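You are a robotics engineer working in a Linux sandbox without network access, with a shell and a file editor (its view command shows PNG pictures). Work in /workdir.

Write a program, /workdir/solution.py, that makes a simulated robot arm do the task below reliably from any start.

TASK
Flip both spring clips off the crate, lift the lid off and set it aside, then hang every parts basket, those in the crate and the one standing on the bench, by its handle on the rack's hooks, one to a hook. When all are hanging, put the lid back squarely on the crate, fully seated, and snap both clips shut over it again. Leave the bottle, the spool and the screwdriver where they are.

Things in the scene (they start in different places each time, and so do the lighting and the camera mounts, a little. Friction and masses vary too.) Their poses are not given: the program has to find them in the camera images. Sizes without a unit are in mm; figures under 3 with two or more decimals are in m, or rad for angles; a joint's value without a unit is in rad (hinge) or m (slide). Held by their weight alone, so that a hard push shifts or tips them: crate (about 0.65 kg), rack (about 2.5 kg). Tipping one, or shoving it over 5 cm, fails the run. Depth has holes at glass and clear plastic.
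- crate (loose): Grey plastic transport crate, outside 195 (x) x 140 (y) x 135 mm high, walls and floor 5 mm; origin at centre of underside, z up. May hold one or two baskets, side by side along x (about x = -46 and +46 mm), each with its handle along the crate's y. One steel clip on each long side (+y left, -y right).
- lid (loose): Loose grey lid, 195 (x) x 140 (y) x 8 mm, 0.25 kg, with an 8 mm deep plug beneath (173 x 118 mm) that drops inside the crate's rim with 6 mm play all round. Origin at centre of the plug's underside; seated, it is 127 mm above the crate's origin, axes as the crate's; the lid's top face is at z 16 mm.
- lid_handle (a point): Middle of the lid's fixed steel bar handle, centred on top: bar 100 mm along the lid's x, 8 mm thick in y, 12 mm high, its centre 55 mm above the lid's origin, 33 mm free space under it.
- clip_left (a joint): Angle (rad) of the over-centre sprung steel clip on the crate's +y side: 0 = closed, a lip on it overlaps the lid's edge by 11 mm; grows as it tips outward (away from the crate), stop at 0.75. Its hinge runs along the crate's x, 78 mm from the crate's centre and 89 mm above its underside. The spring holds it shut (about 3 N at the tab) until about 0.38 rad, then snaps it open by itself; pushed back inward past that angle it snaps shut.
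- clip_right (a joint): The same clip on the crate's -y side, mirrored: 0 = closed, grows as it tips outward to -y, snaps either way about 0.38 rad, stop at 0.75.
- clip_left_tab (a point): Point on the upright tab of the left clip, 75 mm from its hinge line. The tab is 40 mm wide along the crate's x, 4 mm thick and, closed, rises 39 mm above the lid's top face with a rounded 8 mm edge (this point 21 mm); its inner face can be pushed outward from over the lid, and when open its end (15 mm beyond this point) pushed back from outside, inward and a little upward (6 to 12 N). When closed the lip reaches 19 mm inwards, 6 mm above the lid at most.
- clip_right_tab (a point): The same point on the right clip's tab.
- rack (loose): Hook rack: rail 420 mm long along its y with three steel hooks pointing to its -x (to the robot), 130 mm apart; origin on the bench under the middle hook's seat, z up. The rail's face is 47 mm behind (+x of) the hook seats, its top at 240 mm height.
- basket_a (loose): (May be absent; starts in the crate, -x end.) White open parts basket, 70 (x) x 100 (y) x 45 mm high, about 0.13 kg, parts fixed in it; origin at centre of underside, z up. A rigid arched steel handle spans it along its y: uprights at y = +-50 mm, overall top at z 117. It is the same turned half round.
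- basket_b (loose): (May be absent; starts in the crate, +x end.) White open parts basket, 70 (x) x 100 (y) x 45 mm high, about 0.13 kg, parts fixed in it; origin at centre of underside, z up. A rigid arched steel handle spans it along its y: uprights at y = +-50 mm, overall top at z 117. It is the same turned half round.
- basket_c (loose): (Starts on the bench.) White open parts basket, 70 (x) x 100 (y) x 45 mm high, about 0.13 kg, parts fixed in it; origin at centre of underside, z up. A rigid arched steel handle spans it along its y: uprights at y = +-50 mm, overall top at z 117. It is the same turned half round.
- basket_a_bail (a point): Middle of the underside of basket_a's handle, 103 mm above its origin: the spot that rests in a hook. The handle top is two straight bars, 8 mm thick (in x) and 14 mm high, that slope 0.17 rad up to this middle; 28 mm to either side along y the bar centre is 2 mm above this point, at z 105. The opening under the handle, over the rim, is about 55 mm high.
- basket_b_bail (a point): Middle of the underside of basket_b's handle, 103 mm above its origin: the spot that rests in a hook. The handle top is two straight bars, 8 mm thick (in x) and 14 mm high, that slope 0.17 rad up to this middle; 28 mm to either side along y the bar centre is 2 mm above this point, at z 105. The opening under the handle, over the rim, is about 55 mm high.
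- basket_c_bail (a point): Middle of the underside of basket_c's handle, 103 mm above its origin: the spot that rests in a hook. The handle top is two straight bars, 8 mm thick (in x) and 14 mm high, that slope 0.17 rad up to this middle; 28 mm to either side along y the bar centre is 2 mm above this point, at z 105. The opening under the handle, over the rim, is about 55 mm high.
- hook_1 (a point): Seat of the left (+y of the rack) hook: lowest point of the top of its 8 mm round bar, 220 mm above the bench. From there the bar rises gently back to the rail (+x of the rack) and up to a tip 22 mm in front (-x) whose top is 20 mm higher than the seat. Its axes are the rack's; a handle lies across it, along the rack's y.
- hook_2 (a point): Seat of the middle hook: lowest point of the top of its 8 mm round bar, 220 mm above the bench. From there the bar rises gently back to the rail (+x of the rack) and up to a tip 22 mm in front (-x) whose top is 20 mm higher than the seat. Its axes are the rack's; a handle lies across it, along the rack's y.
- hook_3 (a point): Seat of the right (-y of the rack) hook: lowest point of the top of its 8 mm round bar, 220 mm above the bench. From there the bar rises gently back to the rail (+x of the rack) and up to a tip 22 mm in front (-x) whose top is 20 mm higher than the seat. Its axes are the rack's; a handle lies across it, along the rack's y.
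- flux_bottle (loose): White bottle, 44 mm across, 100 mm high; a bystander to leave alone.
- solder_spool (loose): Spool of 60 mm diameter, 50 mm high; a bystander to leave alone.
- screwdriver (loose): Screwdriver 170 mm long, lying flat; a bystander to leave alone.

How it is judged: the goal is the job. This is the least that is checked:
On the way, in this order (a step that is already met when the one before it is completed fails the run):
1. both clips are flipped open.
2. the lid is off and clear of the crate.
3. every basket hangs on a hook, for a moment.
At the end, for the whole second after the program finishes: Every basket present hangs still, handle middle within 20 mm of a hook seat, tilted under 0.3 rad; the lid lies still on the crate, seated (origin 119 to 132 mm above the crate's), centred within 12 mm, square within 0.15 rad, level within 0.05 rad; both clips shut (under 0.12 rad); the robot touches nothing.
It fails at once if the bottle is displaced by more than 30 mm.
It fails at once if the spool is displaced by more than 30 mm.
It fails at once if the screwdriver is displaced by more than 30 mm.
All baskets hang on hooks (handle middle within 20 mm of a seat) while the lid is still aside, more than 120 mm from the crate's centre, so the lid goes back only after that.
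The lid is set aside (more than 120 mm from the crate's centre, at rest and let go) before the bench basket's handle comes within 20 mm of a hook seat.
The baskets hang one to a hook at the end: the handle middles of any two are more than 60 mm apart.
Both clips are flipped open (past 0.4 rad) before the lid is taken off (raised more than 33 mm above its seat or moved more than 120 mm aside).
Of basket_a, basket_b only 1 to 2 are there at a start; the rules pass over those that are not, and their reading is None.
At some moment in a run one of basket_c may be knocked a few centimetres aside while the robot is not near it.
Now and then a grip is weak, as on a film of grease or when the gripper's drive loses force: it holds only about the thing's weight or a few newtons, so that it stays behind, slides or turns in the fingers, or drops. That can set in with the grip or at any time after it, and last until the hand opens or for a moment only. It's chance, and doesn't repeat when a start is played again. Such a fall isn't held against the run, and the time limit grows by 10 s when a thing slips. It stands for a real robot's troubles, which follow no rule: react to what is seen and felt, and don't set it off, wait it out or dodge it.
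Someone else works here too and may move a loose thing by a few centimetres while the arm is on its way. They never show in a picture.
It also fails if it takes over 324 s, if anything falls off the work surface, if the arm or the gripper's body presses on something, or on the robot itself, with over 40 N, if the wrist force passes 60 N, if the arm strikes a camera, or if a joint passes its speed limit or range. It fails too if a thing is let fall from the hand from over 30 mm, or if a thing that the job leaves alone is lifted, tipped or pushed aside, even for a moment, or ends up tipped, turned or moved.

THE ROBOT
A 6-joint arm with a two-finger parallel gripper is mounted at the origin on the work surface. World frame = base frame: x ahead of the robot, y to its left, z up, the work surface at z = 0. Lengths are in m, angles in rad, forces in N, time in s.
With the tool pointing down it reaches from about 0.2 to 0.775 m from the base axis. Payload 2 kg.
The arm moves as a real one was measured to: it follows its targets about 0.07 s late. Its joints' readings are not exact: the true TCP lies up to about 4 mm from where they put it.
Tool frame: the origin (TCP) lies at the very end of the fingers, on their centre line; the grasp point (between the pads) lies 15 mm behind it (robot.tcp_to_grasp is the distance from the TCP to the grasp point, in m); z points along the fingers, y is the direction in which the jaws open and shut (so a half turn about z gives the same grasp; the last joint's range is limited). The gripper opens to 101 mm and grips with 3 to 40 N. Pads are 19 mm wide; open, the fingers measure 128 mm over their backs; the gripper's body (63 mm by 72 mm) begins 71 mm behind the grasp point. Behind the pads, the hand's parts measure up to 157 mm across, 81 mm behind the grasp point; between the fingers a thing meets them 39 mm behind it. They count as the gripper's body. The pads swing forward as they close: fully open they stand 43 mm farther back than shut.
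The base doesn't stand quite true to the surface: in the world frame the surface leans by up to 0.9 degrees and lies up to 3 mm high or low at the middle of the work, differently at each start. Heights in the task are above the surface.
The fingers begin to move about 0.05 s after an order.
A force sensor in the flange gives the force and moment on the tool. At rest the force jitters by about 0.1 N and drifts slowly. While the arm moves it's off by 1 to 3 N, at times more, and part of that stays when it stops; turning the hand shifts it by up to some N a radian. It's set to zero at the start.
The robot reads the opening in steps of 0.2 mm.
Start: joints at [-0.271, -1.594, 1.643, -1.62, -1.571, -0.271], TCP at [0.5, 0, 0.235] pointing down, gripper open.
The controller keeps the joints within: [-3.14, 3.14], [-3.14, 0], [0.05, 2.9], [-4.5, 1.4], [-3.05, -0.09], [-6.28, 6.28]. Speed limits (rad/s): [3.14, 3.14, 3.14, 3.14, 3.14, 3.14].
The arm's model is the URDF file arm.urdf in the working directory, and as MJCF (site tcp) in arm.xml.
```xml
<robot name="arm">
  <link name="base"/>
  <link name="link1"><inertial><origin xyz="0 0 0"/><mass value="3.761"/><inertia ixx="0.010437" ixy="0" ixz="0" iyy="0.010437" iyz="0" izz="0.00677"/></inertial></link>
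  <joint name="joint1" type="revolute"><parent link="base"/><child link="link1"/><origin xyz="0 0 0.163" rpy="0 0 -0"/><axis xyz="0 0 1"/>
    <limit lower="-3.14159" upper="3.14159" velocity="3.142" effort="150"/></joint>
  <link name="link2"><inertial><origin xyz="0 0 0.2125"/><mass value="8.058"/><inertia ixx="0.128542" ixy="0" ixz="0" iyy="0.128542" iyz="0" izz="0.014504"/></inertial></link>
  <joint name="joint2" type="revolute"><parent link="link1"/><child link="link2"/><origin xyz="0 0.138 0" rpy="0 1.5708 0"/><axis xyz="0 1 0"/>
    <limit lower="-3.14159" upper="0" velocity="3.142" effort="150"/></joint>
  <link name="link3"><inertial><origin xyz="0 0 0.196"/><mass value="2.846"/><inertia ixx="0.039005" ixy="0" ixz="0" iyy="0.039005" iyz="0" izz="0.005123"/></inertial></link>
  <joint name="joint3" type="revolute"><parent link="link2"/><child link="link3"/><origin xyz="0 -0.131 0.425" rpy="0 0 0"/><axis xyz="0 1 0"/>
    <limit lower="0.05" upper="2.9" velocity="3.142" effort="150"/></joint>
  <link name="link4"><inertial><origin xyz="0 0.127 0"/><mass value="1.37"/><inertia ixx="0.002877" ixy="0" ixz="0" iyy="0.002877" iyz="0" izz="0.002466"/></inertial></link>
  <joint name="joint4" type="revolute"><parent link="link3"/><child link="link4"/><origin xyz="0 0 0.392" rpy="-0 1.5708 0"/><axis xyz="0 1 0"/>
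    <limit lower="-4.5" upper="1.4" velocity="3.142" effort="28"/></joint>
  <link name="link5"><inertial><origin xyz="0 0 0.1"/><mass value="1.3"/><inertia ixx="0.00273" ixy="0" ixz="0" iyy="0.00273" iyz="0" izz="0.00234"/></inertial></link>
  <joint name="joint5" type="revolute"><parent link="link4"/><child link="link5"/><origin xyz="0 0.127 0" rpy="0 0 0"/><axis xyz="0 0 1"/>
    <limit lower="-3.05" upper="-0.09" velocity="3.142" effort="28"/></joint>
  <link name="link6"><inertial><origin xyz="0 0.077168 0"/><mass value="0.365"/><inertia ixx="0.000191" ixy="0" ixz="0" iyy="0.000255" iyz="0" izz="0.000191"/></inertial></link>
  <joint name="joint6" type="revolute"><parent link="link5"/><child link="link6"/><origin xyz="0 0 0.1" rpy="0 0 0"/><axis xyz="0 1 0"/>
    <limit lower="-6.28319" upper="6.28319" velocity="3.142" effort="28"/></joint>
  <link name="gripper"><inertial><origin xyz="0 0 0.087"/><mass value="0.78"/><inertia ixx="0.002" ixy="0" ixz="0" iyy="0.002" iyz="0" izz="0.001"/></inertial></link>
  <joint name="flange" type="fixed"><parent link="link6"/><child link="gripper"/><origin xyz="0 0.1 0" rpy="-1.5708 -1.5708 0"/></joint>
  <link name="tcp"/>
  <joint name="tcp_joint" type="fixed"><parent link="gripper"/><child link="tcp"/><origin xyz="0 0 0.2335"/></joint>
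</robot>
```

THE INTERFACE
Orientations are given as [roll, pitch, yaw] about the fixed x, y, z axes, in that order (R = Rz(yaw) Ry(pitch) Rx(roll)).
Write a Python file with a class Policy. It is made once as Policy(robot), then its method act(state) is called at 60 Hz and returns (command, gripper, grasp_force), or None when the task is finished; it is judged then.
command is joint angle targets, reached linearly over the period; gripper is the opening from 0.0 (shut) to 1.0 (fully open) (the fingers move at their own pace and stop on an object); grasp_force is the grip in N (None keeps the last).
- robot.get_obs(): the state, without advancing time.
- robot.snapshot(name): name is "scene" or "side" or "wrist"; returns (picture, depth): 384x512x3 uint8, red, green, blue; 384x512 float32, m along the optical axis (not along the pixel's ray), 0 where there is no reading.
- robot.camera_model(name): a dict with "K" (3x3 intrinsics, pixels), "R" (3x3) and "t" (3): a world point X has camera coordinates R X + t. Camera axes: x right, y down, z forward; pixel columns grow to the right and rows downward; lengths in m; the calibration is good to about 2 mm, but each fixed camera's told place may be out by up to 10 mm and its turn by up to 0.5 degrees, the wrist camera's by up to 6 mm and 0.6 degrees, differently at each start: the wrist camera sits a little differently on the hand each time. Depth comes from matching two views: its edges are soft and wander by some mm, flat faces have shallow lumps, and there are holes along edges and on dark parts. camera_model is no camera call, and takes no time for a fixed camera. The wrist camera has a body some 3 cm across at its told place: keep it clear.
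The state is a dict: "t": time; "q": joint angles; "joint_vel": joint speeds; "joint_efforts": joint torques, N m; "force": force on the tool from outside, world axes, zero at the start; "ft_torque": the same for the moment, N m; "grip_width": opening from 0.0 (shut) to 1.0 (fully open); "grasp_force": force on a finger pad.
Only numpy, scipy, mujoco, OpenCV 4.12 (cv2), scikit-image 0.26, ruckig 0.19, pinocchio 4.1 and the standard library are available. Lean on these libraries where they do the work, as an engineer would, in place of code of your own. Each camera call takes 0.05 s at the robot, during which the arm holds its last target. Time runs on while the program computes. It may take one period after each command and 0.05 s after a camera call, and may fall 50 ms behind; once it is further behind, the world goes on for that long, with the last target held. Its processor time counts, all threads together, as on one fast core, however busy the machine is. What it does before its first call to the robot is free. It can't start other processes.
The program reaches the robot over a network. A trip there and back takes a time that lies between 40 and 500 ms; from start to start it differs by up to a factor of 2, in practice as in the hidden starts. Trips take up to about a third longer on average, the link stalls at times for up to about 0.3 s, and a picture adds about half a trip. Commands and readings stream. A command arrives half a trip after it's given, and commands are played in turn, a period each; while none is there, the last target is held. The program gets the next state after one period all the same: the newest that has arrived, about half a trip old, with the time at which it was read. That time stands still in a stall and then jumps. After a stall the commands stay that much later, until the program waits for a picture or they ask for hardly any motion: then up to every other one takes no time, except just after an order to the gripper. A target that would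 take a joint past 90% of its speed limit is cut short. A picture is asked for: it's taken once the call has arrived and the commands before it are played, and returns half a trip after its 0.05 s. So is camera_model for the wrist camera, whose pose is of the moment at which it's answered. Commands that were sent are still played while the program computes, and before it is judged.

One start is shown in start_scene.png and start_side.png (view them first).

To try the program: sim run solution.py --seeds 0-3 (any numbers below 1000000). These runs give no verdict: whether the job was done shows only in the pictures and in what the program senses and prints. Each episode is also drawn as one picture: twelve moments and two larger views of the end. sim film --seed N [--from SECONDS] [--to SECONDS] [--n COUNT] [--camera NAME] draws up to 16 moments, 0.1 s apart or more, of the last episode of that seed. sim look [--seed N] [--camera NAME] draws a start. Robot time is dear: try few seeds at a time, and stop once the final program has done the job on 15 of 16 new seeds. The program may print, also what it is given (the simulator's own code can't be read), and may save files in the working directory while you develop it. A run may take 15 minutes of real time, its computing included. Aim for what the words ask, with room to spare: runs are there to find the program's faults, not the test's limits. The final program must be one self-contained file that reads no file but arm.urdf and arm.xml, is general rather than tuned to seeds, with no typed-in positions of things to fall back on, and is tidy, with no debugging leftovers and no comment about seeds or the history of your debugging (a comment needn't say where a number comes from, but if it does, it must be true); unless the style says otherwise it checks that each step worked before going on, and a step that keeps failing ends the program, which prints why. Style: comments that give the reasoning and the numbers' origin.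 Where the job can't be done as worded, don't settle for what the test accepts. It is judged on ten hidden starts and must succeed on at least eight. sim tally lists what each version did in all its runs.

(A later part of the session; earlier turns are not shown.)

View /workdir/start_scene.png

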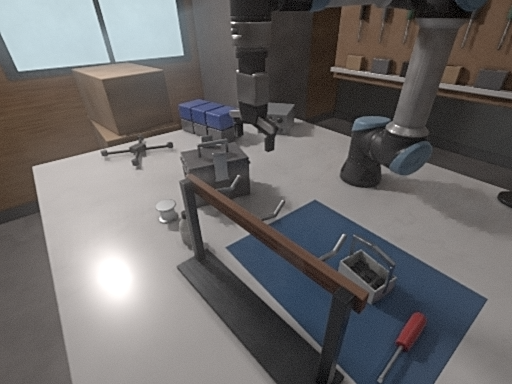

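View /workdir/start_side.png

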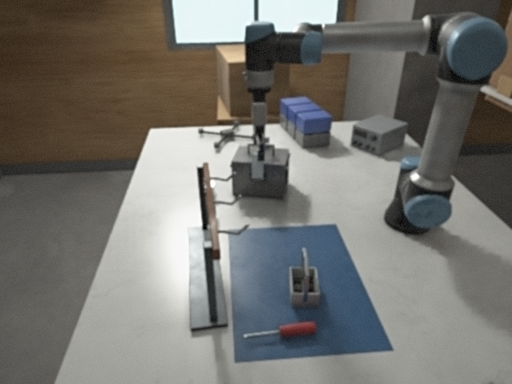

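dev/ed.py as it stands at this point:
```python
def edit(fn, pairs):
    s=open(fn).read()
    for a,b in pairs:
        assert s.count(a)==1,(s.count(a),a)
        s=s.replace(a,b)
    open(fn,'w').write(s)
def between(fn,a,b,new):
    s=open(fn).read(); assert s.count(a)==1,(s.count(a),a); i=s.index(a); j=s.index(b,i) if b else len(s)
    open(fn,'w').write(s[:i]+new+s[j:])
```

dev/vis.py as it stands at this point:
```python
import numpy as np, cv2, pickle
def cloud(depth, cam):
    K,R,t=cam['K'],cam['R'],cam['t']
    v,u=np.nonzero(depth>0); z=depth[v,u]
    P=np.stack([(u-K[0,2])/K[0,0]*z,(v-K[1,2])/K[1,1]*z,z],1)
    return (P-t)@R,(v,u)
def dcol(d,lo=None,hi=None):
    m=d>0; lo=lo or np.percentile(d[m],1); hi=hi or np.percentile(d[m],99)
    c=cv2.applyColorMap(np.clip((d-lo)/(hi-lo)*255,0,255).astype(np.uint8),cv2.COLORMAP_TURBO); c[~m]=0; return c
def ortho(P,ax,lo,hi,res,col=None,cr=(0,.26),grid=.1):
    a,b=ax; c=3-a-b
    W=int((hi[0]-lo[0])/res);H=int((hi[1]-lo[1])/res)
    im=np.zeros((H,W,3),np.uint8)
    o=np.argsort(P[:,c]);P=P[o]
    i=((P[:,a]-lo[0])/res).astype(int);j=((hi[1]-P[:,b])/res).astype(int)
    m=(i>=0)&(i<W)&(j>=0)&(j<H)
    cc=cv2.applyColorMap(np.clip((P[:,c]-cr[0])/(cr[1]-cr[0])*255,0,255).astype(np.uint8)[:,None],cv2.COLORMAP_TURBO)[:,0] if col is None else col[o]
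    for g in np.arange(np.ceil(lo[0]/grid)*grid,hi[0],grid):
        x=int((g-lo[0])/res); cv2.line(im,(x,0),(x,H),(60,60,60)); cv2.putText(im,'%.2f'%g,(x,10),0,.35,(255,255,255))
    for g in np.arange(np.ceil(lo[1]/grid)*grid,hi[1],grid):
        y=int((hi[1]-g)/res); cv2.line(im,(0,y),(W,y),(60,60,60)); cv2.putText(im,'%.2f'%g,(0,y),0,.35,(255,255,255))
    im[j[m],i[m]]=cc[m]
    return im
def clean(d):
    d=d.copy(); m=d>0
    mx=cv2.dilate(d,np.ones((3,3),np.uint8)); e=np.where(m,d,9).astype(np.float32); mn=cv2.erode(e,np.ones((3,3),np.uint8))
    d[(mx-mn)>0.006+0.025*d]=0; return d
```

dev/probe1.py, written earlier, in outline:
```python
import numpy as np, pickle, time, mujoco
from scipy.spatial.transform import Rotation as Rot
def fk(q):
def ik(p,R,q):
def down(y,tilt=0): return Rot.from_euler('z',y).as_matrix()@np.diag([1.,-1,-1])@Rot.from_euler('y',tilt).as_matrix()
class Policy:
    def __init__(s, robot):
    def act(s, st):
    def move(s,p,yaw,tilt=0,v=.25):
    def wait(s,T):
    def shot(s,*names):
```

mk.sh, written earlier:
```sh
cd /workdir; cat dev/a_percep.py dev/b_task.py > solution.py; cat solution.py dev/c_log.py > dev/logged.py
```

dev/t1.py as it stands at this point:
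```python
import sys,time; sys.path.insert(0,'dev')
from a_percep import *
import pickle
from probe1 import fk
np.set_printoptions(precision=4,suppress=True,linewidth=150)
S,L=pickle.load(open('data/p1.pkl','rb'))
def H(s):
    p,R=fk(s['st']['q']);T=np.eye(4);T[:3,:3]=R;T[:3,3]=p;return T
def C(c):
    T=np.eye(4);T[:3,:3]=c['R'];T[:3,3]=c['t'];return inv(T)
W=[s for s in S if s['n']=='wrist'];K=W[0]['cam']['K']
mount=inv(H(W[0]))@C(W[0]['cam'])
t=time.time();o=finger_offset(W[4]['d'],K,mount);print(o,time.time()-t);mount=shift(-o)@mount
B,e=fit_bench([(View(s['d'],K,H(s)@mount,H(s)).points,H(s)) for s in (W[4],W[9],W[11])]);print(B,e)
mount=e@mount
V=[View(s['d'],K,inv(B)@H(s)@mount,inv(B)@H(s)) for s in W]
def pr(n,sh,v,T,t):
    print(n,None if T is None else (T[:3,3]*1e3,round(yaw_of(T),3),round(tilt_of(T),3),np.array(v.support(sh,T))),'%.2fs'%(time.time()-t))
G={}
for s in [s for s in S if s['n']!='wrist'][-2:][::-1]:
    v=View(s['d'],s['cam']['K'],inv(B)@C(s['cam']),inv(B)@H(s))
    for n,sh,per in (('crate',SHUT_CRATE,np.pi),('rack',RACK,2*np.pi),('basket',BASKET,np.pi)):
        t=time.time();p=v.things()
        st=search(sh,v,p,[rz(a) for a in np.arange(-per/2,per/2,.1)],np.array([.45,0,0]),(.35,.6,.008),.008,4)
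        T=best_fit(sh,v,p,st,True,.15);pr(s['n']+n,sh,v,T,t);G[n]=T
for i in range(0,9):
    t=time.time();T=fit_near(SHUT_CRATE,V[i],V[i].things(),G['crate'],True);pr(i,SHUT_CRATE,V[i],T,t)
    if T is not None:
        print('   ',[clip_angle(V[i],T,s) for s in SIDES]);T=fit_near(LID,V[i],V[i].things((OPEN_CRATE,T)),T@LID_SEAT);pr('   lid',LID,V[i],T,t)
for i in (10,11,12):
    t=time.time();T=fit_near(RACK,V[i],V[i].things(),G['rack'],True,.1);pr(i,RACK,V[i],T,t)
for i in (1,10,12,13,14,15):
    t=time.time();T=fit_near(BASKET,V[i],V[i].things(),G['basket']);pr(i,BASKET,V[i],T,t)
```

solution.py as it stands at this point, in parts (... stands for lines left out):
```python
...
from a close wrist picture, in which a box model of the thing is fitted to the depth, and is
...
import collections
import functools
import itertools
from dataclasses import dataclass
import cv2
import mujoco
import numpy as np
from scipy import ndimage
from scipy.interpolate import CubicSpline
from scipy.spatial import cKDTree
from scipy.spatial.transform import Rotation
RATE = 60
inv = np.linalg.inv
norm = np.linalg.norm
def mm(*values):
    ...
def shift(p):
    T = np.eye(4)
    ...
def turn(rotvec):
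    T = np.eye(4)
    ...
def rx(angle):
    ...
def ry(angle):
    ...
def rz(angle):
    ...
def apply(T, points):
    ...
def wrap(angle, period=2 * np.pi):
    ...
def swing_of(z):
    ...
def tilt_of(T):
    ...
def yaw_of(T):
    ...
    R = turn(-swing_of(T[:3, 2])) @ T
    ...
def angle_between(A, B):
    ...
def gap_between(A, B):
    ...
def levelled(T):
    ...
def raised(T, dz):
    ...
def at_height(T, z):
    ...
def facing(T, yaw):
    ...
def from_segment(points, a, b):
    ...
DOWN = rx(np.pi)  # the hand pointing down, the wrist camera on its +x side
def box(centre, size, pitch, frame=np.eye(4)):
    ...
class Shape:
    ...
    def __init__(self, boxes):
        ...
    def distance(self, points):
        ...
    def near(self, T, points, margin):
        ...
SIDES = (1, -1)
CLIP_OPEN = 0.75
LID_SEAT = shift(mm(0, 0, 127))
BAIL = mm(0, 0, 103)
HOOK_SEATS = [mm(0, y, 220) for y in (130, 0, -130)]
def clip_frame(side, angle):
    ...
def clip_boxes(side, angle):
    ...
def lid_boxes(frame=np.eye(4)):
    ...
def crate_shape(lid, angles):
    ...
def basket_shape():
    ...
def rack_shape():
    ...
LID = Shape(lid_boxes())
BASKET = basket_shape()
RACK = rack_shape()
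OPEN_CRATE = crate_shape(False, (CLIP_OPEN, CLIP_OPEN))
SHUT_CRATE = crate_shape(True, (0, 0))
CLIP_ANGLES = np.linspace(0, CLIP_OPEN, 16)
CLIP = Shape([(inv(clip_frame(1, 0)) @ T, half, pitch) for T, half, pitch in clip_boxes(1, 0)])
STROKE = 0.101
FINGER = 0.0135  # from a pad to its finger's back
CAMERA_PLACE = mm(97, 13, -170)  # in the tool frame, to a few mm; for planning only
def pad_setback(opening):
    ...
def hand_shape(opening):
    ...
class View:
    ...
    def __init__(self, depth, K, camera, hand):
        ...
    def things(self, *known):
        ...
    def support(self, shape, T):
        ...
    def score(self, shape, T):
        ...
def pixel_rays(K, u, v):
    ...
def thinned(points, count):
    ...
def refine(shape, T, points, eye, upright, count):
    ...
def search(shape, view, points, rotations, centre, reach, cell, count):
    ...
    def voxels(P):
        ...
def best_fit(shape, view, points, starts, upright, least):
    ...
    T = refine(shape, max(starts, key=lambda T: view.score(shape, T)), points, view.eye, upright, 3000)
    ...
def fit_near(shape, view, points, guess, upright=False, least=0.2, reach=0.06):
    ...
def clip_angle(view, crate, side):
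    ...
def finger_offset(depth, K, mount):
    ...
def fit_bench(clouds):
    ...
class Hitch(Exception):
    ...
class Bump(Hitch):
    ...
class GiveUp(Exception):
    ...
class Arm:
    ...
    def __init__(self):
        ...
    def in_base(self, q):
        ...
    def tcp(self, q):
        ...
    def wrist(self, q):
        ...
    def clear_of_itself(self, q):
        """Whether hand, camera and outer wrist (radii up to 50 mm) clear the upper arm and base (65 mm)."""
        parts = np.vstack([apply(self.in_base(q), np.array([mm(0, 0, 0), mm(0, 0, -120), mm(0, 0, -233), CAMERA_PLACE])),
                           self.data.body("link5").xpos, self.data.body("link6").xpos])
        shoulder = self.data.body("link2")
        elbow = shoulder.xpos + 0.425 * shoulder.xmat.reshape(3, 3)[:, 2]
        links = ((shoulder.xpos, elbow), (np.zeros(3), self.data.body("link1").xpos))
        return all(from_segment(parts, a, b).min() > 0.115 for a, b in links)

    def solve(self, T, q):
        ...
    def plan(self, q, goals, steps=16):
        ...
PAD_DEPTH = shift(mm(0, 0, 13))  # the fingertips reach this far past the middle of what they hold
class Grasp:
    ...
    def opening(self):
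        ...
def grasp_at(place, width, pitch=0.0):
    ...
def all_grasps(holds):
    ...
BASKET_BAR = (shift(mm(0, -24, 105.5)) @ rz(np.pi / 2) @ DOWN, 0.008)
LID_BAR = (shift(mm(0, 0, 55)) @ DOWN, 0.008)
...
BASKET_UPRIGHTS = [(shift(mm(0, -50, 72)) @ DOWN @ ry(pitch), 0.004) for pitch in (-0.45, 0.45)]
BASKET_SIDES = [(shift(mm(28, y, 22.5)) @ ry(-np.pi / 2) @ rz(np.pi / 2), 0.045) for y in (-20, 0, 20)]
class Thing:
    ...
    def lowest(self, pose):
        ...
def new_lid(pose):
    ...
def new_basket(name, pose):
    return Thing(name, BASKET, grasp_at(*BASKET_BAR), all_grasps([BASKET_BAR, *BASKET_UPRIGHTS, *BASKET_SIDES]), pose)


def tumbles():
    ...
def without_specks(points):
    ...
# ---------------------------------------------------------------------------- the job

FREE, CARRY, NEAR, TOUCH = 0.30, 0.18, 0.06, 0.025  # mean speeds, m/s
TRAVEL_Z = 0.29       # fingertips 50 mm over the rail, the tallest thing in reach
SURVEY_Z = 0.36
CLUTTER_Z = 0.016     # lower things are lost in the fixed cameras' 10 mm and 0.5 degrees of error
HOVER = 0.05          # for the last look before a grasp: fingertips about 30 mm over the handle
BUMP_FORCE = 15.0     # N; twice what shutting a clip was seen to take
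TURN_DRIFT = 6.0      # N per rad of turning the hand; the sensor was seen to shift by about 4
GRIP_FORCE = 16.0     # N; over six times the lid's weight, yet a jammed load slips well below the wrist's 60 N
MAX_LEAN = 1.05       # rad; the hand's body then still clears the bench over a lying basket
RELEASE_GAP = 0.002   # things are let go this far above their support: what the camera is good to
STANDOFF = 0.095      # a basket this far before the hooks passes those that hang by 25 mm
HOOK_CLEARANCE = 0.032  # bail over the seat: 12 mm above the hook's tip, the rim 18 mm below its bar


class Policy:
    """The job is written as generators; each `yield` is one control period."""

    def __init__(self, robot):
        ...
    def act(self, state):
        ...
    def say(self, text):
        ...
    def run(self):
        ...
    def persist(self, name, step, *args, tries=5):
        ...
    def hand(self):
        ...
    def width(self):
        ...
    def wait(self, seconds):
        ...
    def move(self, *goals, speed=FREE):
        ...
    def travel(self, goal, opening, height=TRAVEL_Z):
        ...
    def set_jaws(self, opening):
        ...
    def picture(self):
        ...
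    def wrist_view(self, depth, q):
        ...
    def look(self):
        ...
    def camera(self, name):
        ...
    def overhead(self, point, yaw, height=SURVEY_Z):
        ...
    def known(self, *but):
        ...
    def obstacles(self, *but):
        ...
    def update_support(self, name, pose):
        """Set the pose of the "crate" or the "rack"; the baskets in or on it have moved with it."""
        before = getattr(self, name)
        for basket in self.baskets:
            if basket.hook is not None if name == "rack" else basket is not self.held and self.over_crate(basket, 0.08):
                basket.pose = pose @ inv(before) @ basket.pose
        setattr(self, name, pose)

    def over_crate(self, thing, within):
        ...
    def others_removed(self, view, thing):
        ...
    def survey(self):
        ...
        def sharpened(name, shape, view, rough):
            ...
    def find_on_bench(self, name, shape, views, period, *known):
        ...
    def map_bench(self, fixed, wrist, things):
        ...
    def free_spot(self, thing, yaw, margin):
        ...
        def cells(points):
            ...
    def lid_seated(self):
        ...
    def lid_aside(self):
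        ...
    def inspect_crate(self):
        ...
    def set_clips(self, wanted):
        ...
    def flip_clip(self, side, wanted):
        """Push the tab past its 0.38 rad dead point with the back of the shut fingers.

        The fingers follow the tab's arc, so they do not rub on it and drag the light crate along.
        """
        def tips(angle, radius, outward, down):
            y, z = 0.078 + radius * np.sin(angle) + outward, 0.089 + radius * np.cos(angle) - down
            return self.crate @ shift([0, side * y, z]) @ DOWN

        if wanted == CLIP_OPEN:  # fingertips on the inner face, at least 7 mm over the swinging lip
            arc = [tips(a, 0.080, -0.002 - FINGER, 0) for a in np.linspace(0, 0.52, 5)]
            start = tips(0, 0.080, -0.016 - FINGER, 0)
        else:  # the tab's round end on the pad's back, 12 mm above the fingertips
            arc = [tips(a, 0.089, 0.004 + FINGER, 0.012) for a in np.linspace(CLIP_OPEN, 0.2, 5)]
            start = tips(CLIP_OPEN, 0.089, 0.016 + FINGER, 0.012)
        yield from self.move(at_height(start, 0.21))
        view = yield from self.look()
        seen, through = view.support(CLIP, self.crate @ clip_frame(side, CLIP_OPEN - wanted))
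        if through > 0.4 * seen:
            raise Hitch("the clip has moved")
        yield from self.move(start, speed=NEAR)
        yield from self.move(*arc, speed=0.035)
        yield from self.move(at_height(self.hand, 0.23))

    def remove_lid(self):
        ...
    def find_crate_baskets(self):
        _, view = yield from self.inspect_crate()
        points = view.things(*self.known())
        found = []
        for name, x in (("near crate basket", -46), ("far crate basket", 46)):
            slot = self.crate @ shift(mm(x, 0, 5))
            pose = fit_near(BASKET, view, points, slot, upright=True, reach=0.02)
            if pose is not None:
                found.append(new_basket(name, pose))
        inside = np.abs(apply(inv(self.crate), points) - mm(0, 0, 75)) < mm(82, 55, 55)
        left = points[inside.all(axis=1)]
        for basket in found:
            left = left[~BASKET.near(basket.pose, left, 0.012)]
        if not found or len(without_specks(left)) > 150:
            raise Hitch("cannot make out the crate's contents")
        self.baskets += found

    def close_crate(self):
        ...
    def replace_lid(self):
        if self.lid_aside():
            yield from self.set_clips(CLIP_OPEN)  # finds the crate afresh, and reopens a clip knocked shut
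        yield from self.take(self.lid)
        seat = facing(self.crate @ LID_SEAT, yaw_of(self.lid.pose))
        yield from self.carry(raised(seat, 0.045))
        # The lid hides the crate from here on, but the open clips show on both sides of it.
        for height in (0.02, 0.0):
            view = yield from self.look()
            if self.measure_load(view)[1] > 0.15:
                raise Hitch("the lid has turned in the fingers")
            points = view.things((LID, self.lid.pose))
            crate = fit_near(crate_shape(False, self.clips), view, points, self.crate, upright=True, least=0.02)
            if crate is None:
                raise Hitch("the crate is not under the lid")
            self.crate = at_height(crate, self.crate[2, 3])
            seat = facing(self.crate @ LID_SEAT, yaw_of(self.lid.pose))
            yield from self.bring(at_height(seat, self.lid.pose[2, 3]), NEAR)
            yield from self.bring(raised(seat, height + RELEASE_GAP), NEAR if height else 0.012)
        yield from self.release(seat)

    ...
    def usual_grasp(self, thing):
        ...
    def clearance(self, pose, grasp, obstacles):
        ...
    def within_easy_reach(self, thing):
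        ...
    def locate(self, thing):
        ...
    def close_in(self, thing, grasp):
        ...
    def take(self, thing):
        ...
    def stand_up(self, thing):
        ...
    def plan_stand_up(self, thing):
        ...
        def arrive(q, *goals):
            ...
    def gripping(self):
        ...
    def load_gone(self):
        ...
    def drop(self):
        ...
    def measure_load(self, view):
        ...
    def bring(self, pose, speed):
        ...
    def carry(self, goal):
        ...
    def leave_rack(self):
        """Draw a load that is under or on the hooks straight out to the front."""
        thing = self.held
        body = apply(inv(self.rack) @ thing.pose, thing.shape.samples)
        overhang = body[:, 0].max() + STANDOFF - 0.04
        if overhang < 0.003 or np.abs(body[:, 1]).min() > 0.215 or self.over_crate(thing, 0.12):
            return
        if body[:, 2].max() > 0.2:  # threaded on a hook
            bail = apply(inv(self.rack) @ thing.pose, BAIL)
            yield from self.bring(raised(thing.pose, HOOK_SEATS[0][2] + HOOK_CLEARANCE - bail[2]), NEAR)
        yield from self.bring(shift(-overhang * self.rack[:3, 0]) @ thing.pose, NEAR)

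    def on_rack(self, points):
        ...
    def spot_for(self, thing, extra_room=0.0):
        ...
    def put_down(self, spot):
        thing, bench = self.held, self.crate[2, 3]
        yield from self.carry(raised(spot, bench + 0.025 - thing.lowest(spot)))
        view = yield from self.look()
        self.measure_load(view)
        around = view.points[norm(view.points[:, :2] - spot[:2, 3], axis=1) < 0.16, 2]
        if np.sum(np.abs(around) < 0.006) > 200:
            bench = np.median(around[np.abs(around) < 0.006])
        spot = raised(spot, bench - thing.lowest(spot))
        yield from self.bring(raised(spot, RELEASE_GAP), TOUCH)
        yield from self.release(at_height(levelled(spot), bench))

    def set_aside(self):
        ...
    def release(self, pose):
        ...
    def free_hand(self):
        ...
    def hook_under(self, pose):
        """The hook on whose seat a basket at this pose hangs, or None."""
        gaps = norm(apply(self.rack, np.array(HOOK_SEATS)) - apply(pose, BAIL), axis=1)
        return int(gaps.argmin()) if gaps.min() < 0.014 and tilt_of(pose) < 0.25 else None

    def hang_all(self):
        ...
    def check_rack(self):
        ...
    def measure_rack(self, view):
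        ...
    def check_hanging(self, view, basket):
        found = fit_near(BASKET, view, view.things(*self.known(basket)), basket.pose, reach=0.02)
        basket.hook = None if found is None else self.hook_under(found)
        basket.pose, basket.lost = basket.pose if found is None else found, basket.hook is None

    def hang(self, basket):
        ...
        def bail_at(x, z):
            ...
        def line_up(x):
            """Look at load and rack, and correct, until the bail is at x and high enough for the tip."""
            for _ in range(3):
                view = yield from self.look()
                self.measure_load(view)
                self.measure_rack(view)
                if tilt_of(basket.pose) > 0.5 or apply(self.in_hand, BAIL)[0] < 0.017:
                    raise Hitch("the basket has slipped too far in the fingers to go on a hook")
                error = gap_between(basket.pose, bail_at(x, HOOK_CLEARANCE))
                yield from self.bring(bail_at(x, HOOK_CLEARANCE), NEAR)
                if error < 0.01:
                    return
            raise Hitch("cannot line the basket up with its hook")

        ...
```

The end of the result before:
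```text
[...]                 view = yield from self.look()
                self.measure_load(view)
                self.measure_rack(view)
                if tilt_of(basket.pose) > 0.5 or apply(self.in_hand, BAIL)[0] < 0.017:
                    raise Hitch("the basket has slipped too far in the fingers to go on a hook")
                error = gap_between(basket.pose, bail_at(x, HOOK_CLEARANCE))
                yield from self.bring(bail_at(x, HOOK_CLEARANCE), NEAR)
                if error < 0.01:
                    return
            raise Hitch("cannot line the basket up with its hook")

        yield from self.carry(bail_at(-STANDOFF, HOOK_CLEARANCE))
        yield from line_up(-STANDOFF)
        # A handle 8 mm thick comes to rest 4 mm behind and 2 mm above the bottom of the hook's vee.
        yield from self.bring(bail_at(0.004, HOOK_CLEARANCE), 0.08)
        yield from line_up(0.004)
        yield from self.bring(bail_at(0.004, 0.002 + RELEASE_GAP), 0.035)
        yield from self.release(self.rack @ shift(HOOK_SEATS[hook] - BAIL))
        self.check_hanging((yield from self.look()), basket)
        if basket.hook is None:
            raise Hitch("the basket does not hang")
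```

```bash
cd /workdir; python - <<'E'
import sys; sys.path.insert(0,'dev')
from ed import *
f='dev/b_task.py'
edit(f,[
("# N; twice what shutting a clip was seen to take","# N; above the 12 N that shutting a clip may take"),
("the sensor was seen to shift by about 4","the sensor's measured shift is about 4"),
("# N; over six times the lid's weight, yet a jammed load slips well below the wrist's 60 N","# N; six times the lid's weight, and no more so that a jammed load can give"),
("STANDOFF = 0.095 ","""# The pads overlap a handle by 19 mm.  A load pauses that far over its support: had it fallen out on
# the way there, the shut fingers stop short of it, and from there on it cannot fall out.
PAUSE = 0.019
STANDOFF = 0.095 """),
("bench + 0.025 - thing","bench + PAUSE - thing"),
("for height in (0.02, 0.0):","for height, speed in ((PAUSE, NEAR), (RELEASE_GAP, TOUCH / 2)):"),
("raised(seat, height + RELEASE_GAP), NEAR if height else 0.012)","raised(seat, height), speed)"),
("self.carry(raised(seat, 0.045))","self.carry(raised(seat, 0.045))  # the plug 12 mm over the open clips"),
("at least 7 mm over the swinging lip","about 6 mm over the swinging lip"),
("""            if basket.hook is not None if name == "rack" else basket is not self.held and self.over_crate(basket, 0.08):
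""","""            in_crate = basket is not self.held and self.over_crate(basket, 0.08)
            rides = basket.hook is not None if name == "rack" else in_crate
            if rides:
"""),
("""        parts = np.vstack([apply(self.in_base(q), np.array([mm(0, 0, 0), mm(0, 0, -120), mm(0, 0, -233), CAMERA_PLACE])),
                           self.data.body("link5").xpos, self.data.body("link6").xpos])
""","""        hand = apply(self.in_base(q), np.array([mm(0, 0, 0), mm(0, 0, -120), mm(0, 0, -233), CAMERA_PLACE]))
        parts = np.vstack([hand, self.data.body("link5").xpos, self.data.body("link6").xpos])
"""),
("""        overhang = body[:, 0].max() + STANDOFF - 0.04
""","""        overhang = body[:, 0].max() + 0.055  # out to 30 mm before the hooks' tips
"""),
("""        basket.pose, basket.lost = basket.pose if found is None else found, basket.hook is None
""","""        basket.lost = basket.hook is None
        if found is not None:
            basket.pose = found
"""),
("""        inside = np.abs(apply(inv(self.crate), points) - mm(0, 0, 75)) < mm(82, 55, 55)
""","""        # Anything else inside, above the baskets' contents, would be a basket overlooked.
        inside = np.abs(apply(inv(self.crate), points) - mm(0, 0, 85)) < mm(82, 55, 45)
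"""),
("""    return Thing(name, BASKET, grasp_at(*BASKET_BAR), all_grasps([BASKET_BAR, *BASKET_UPRIGHTS, *BASKET_SIDES]), pose)""",
"""    holds = [BASKET_BAR, *BASKET_UPRIGHTS, *BASKET_SIDES]
    return Thing(name, BASKET, grasp_at(*BASKET_BAR), all_grasps(holds), pose)"""),
('''        """The hook on whose seat a basket at this pose hangs, or None."""''','''        """The hook on whose seat a basket at this pose hangs (inside the task's 20 mm, 0.3 rad), or None."""'''),
("""            if tilt_of(basket.pose) > 0.5 or""","""            # With the bail under 17 mm from the pads' middle, they would come down on the hook.
                if tilt_of(basket.pose) > 0.5 or"""),
])
from vis import *
from probe1 import fk
S,L=pickle.load(open('data/p1.pkl','rb'));W=[s for s in S if s['n']=='wrist']
for s in W[:5]:
    p,R=fk(s['st']['q']);P,_=cloud(clean(s['d']),s['cam']);P=(P-p)@R;P=P[(P[:,2]<.02)&(abs(P[:,0]-.007)<.002)];print(s['st']['grip_width']*101,np.percentile(P[:,2],99.7)*1e3)
E
sh dev/mk.sh; awk 'length>120{print FILENAME":"FNR}' solution.py; rm data/run_*; sim run solution.py --seeds 100-103
```

```text
100.93988095238096 -47.91585354539746
60.56392857142857 -17.769624752052565
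30.281964285714285 -10.274830710873573
8.119077380952382 -7.428964616675787
-0.0 -6.852160894096068
seed 100: ran (112.46 s, 5.35 s of it while the program computed)
  peaks (forces smoothed over 0.04 s; joint_speed as a share of its limit): {'wrist_N': 6.17, 'joint_speed': 0.62}; upsets: ['basket_c knocked at 17.0 s']
  printed:
    [  7.0 s] survey: ok
    [ 18.4 s] open the clips: ok
    [ 30.7 s] set the lid aside: ok
    [ 31.9 s] look into the crate: ok
    [ 39.5 s] hang the bench basket: the fingers did not close firmly on the bench basket
    [ 44.6 s] hang the bench basket: the bench basket slipped in the fingers
    [ 57.7 s] hang the bench basket: ok
    [ 74.2 s] hang the far crate basket: ok
    [ 76.8 s] look over the rack: ok
    [107.2 s] close the crate: ok
    [110.8 s] look over the rack: ok
    [110.8 s] done: 2 baskets hang, the lid is seated and both clips are shut
seed 101: ran (104.77 s, 4.72 s of it while the program computed)
  peaks (forces smoothed over 0.04 s; joint_speed as a share of its limit): {'wrist_N': 7.14, 'joint_speed': 0.62}; upsets: ['basket_c knocked at 28.4 s']
  printed:
    [  7.2 s] survey: ok
    [ 19.1 s] open the clips: ok
    [ 32.3 s] set the lid aside: ok
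    [ 33.7 s] look into the crate: ok
    [ 50.3 s] hang the bench basket: ok
    [ 67.3 s] hang the far crate basket: ok
    [ 70.0 s] look over the rack: ok
    [100.4 s] close the crate: ok
    [103.1 s] look over the rack: ok
    [103.1 s] done: 2 baskets hang, the lid is seated and both clips are shut
seed 102: ran (99.63 s, 4.68 s of it while the program computed)
  peaks (forces smoothed over 0.04 s; joint_speed as a share of its limit): {'wrist_N': 7.16, 'joint_speed': 0.62}; upsets: ['rack was moved 26 mm at 34.8 s', 'basket_c knocked at 48.7 s']
  printed:
    [  6.8 s] survey: ok
    [ 18.2 s] open the clips: ok
    [ 30.7 s] set the lid aside: ok
    [ 31.9 s] look into the crate: ok
    [ 47.6 s] hang the bench basket: ok
    [ 63.4 s] hang the near crate basket: ok
    [ 66.0 s] look over the rack: ok
    [ 95.4 s] close the crate: ok
    [ 98.0 s] look over the rack: ok
    [ 98.0 s] done: 2 baskets hang, the lid is seated and both clips are shut
seed 103: ran (127.38 s, 6.03 s of it while the program computed)
  peaks (forces smoothed over 0.04 s; joint_speed as a share of its limit): {'wrist_N': 8.88, 'joint_speed': 0.63}; upsets: ['basket_c knocked at 31.0 s', 'rack was moved 18 mm at 38.5 s']
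  printed:
    [  7.6 s] survey: ok
    [ 19.8 s] open the clips: ok
    [ 33.6 s] set the lid aside: ok
    [ 35.4 s] look into the crate: ok
    [ 53.8 s] hang the bench basket: ok
    [ 71.7 s] hang the near crate basket: ok
    [ 88.5 s] hang the far crate basket: ok
    [ 91.2 s] look over the rack: ok
    [123.0 s] close the crate: ok
    [125.6 s] look over the rack: ok
    [125.6 s] done: 3 baskets hang, the lid is seated and both clips are shut
seed 100 drawn, picture: /workdir/pics/film_26_100.png
seed 101 drawn, picture: /workdir/pics/film_26_101.png
seed 102 drawn, picture: /workdir/pics/film_26_102.png
seed 103 drawn, picture: /workdir/pics/film_26_103.png
4 run
```

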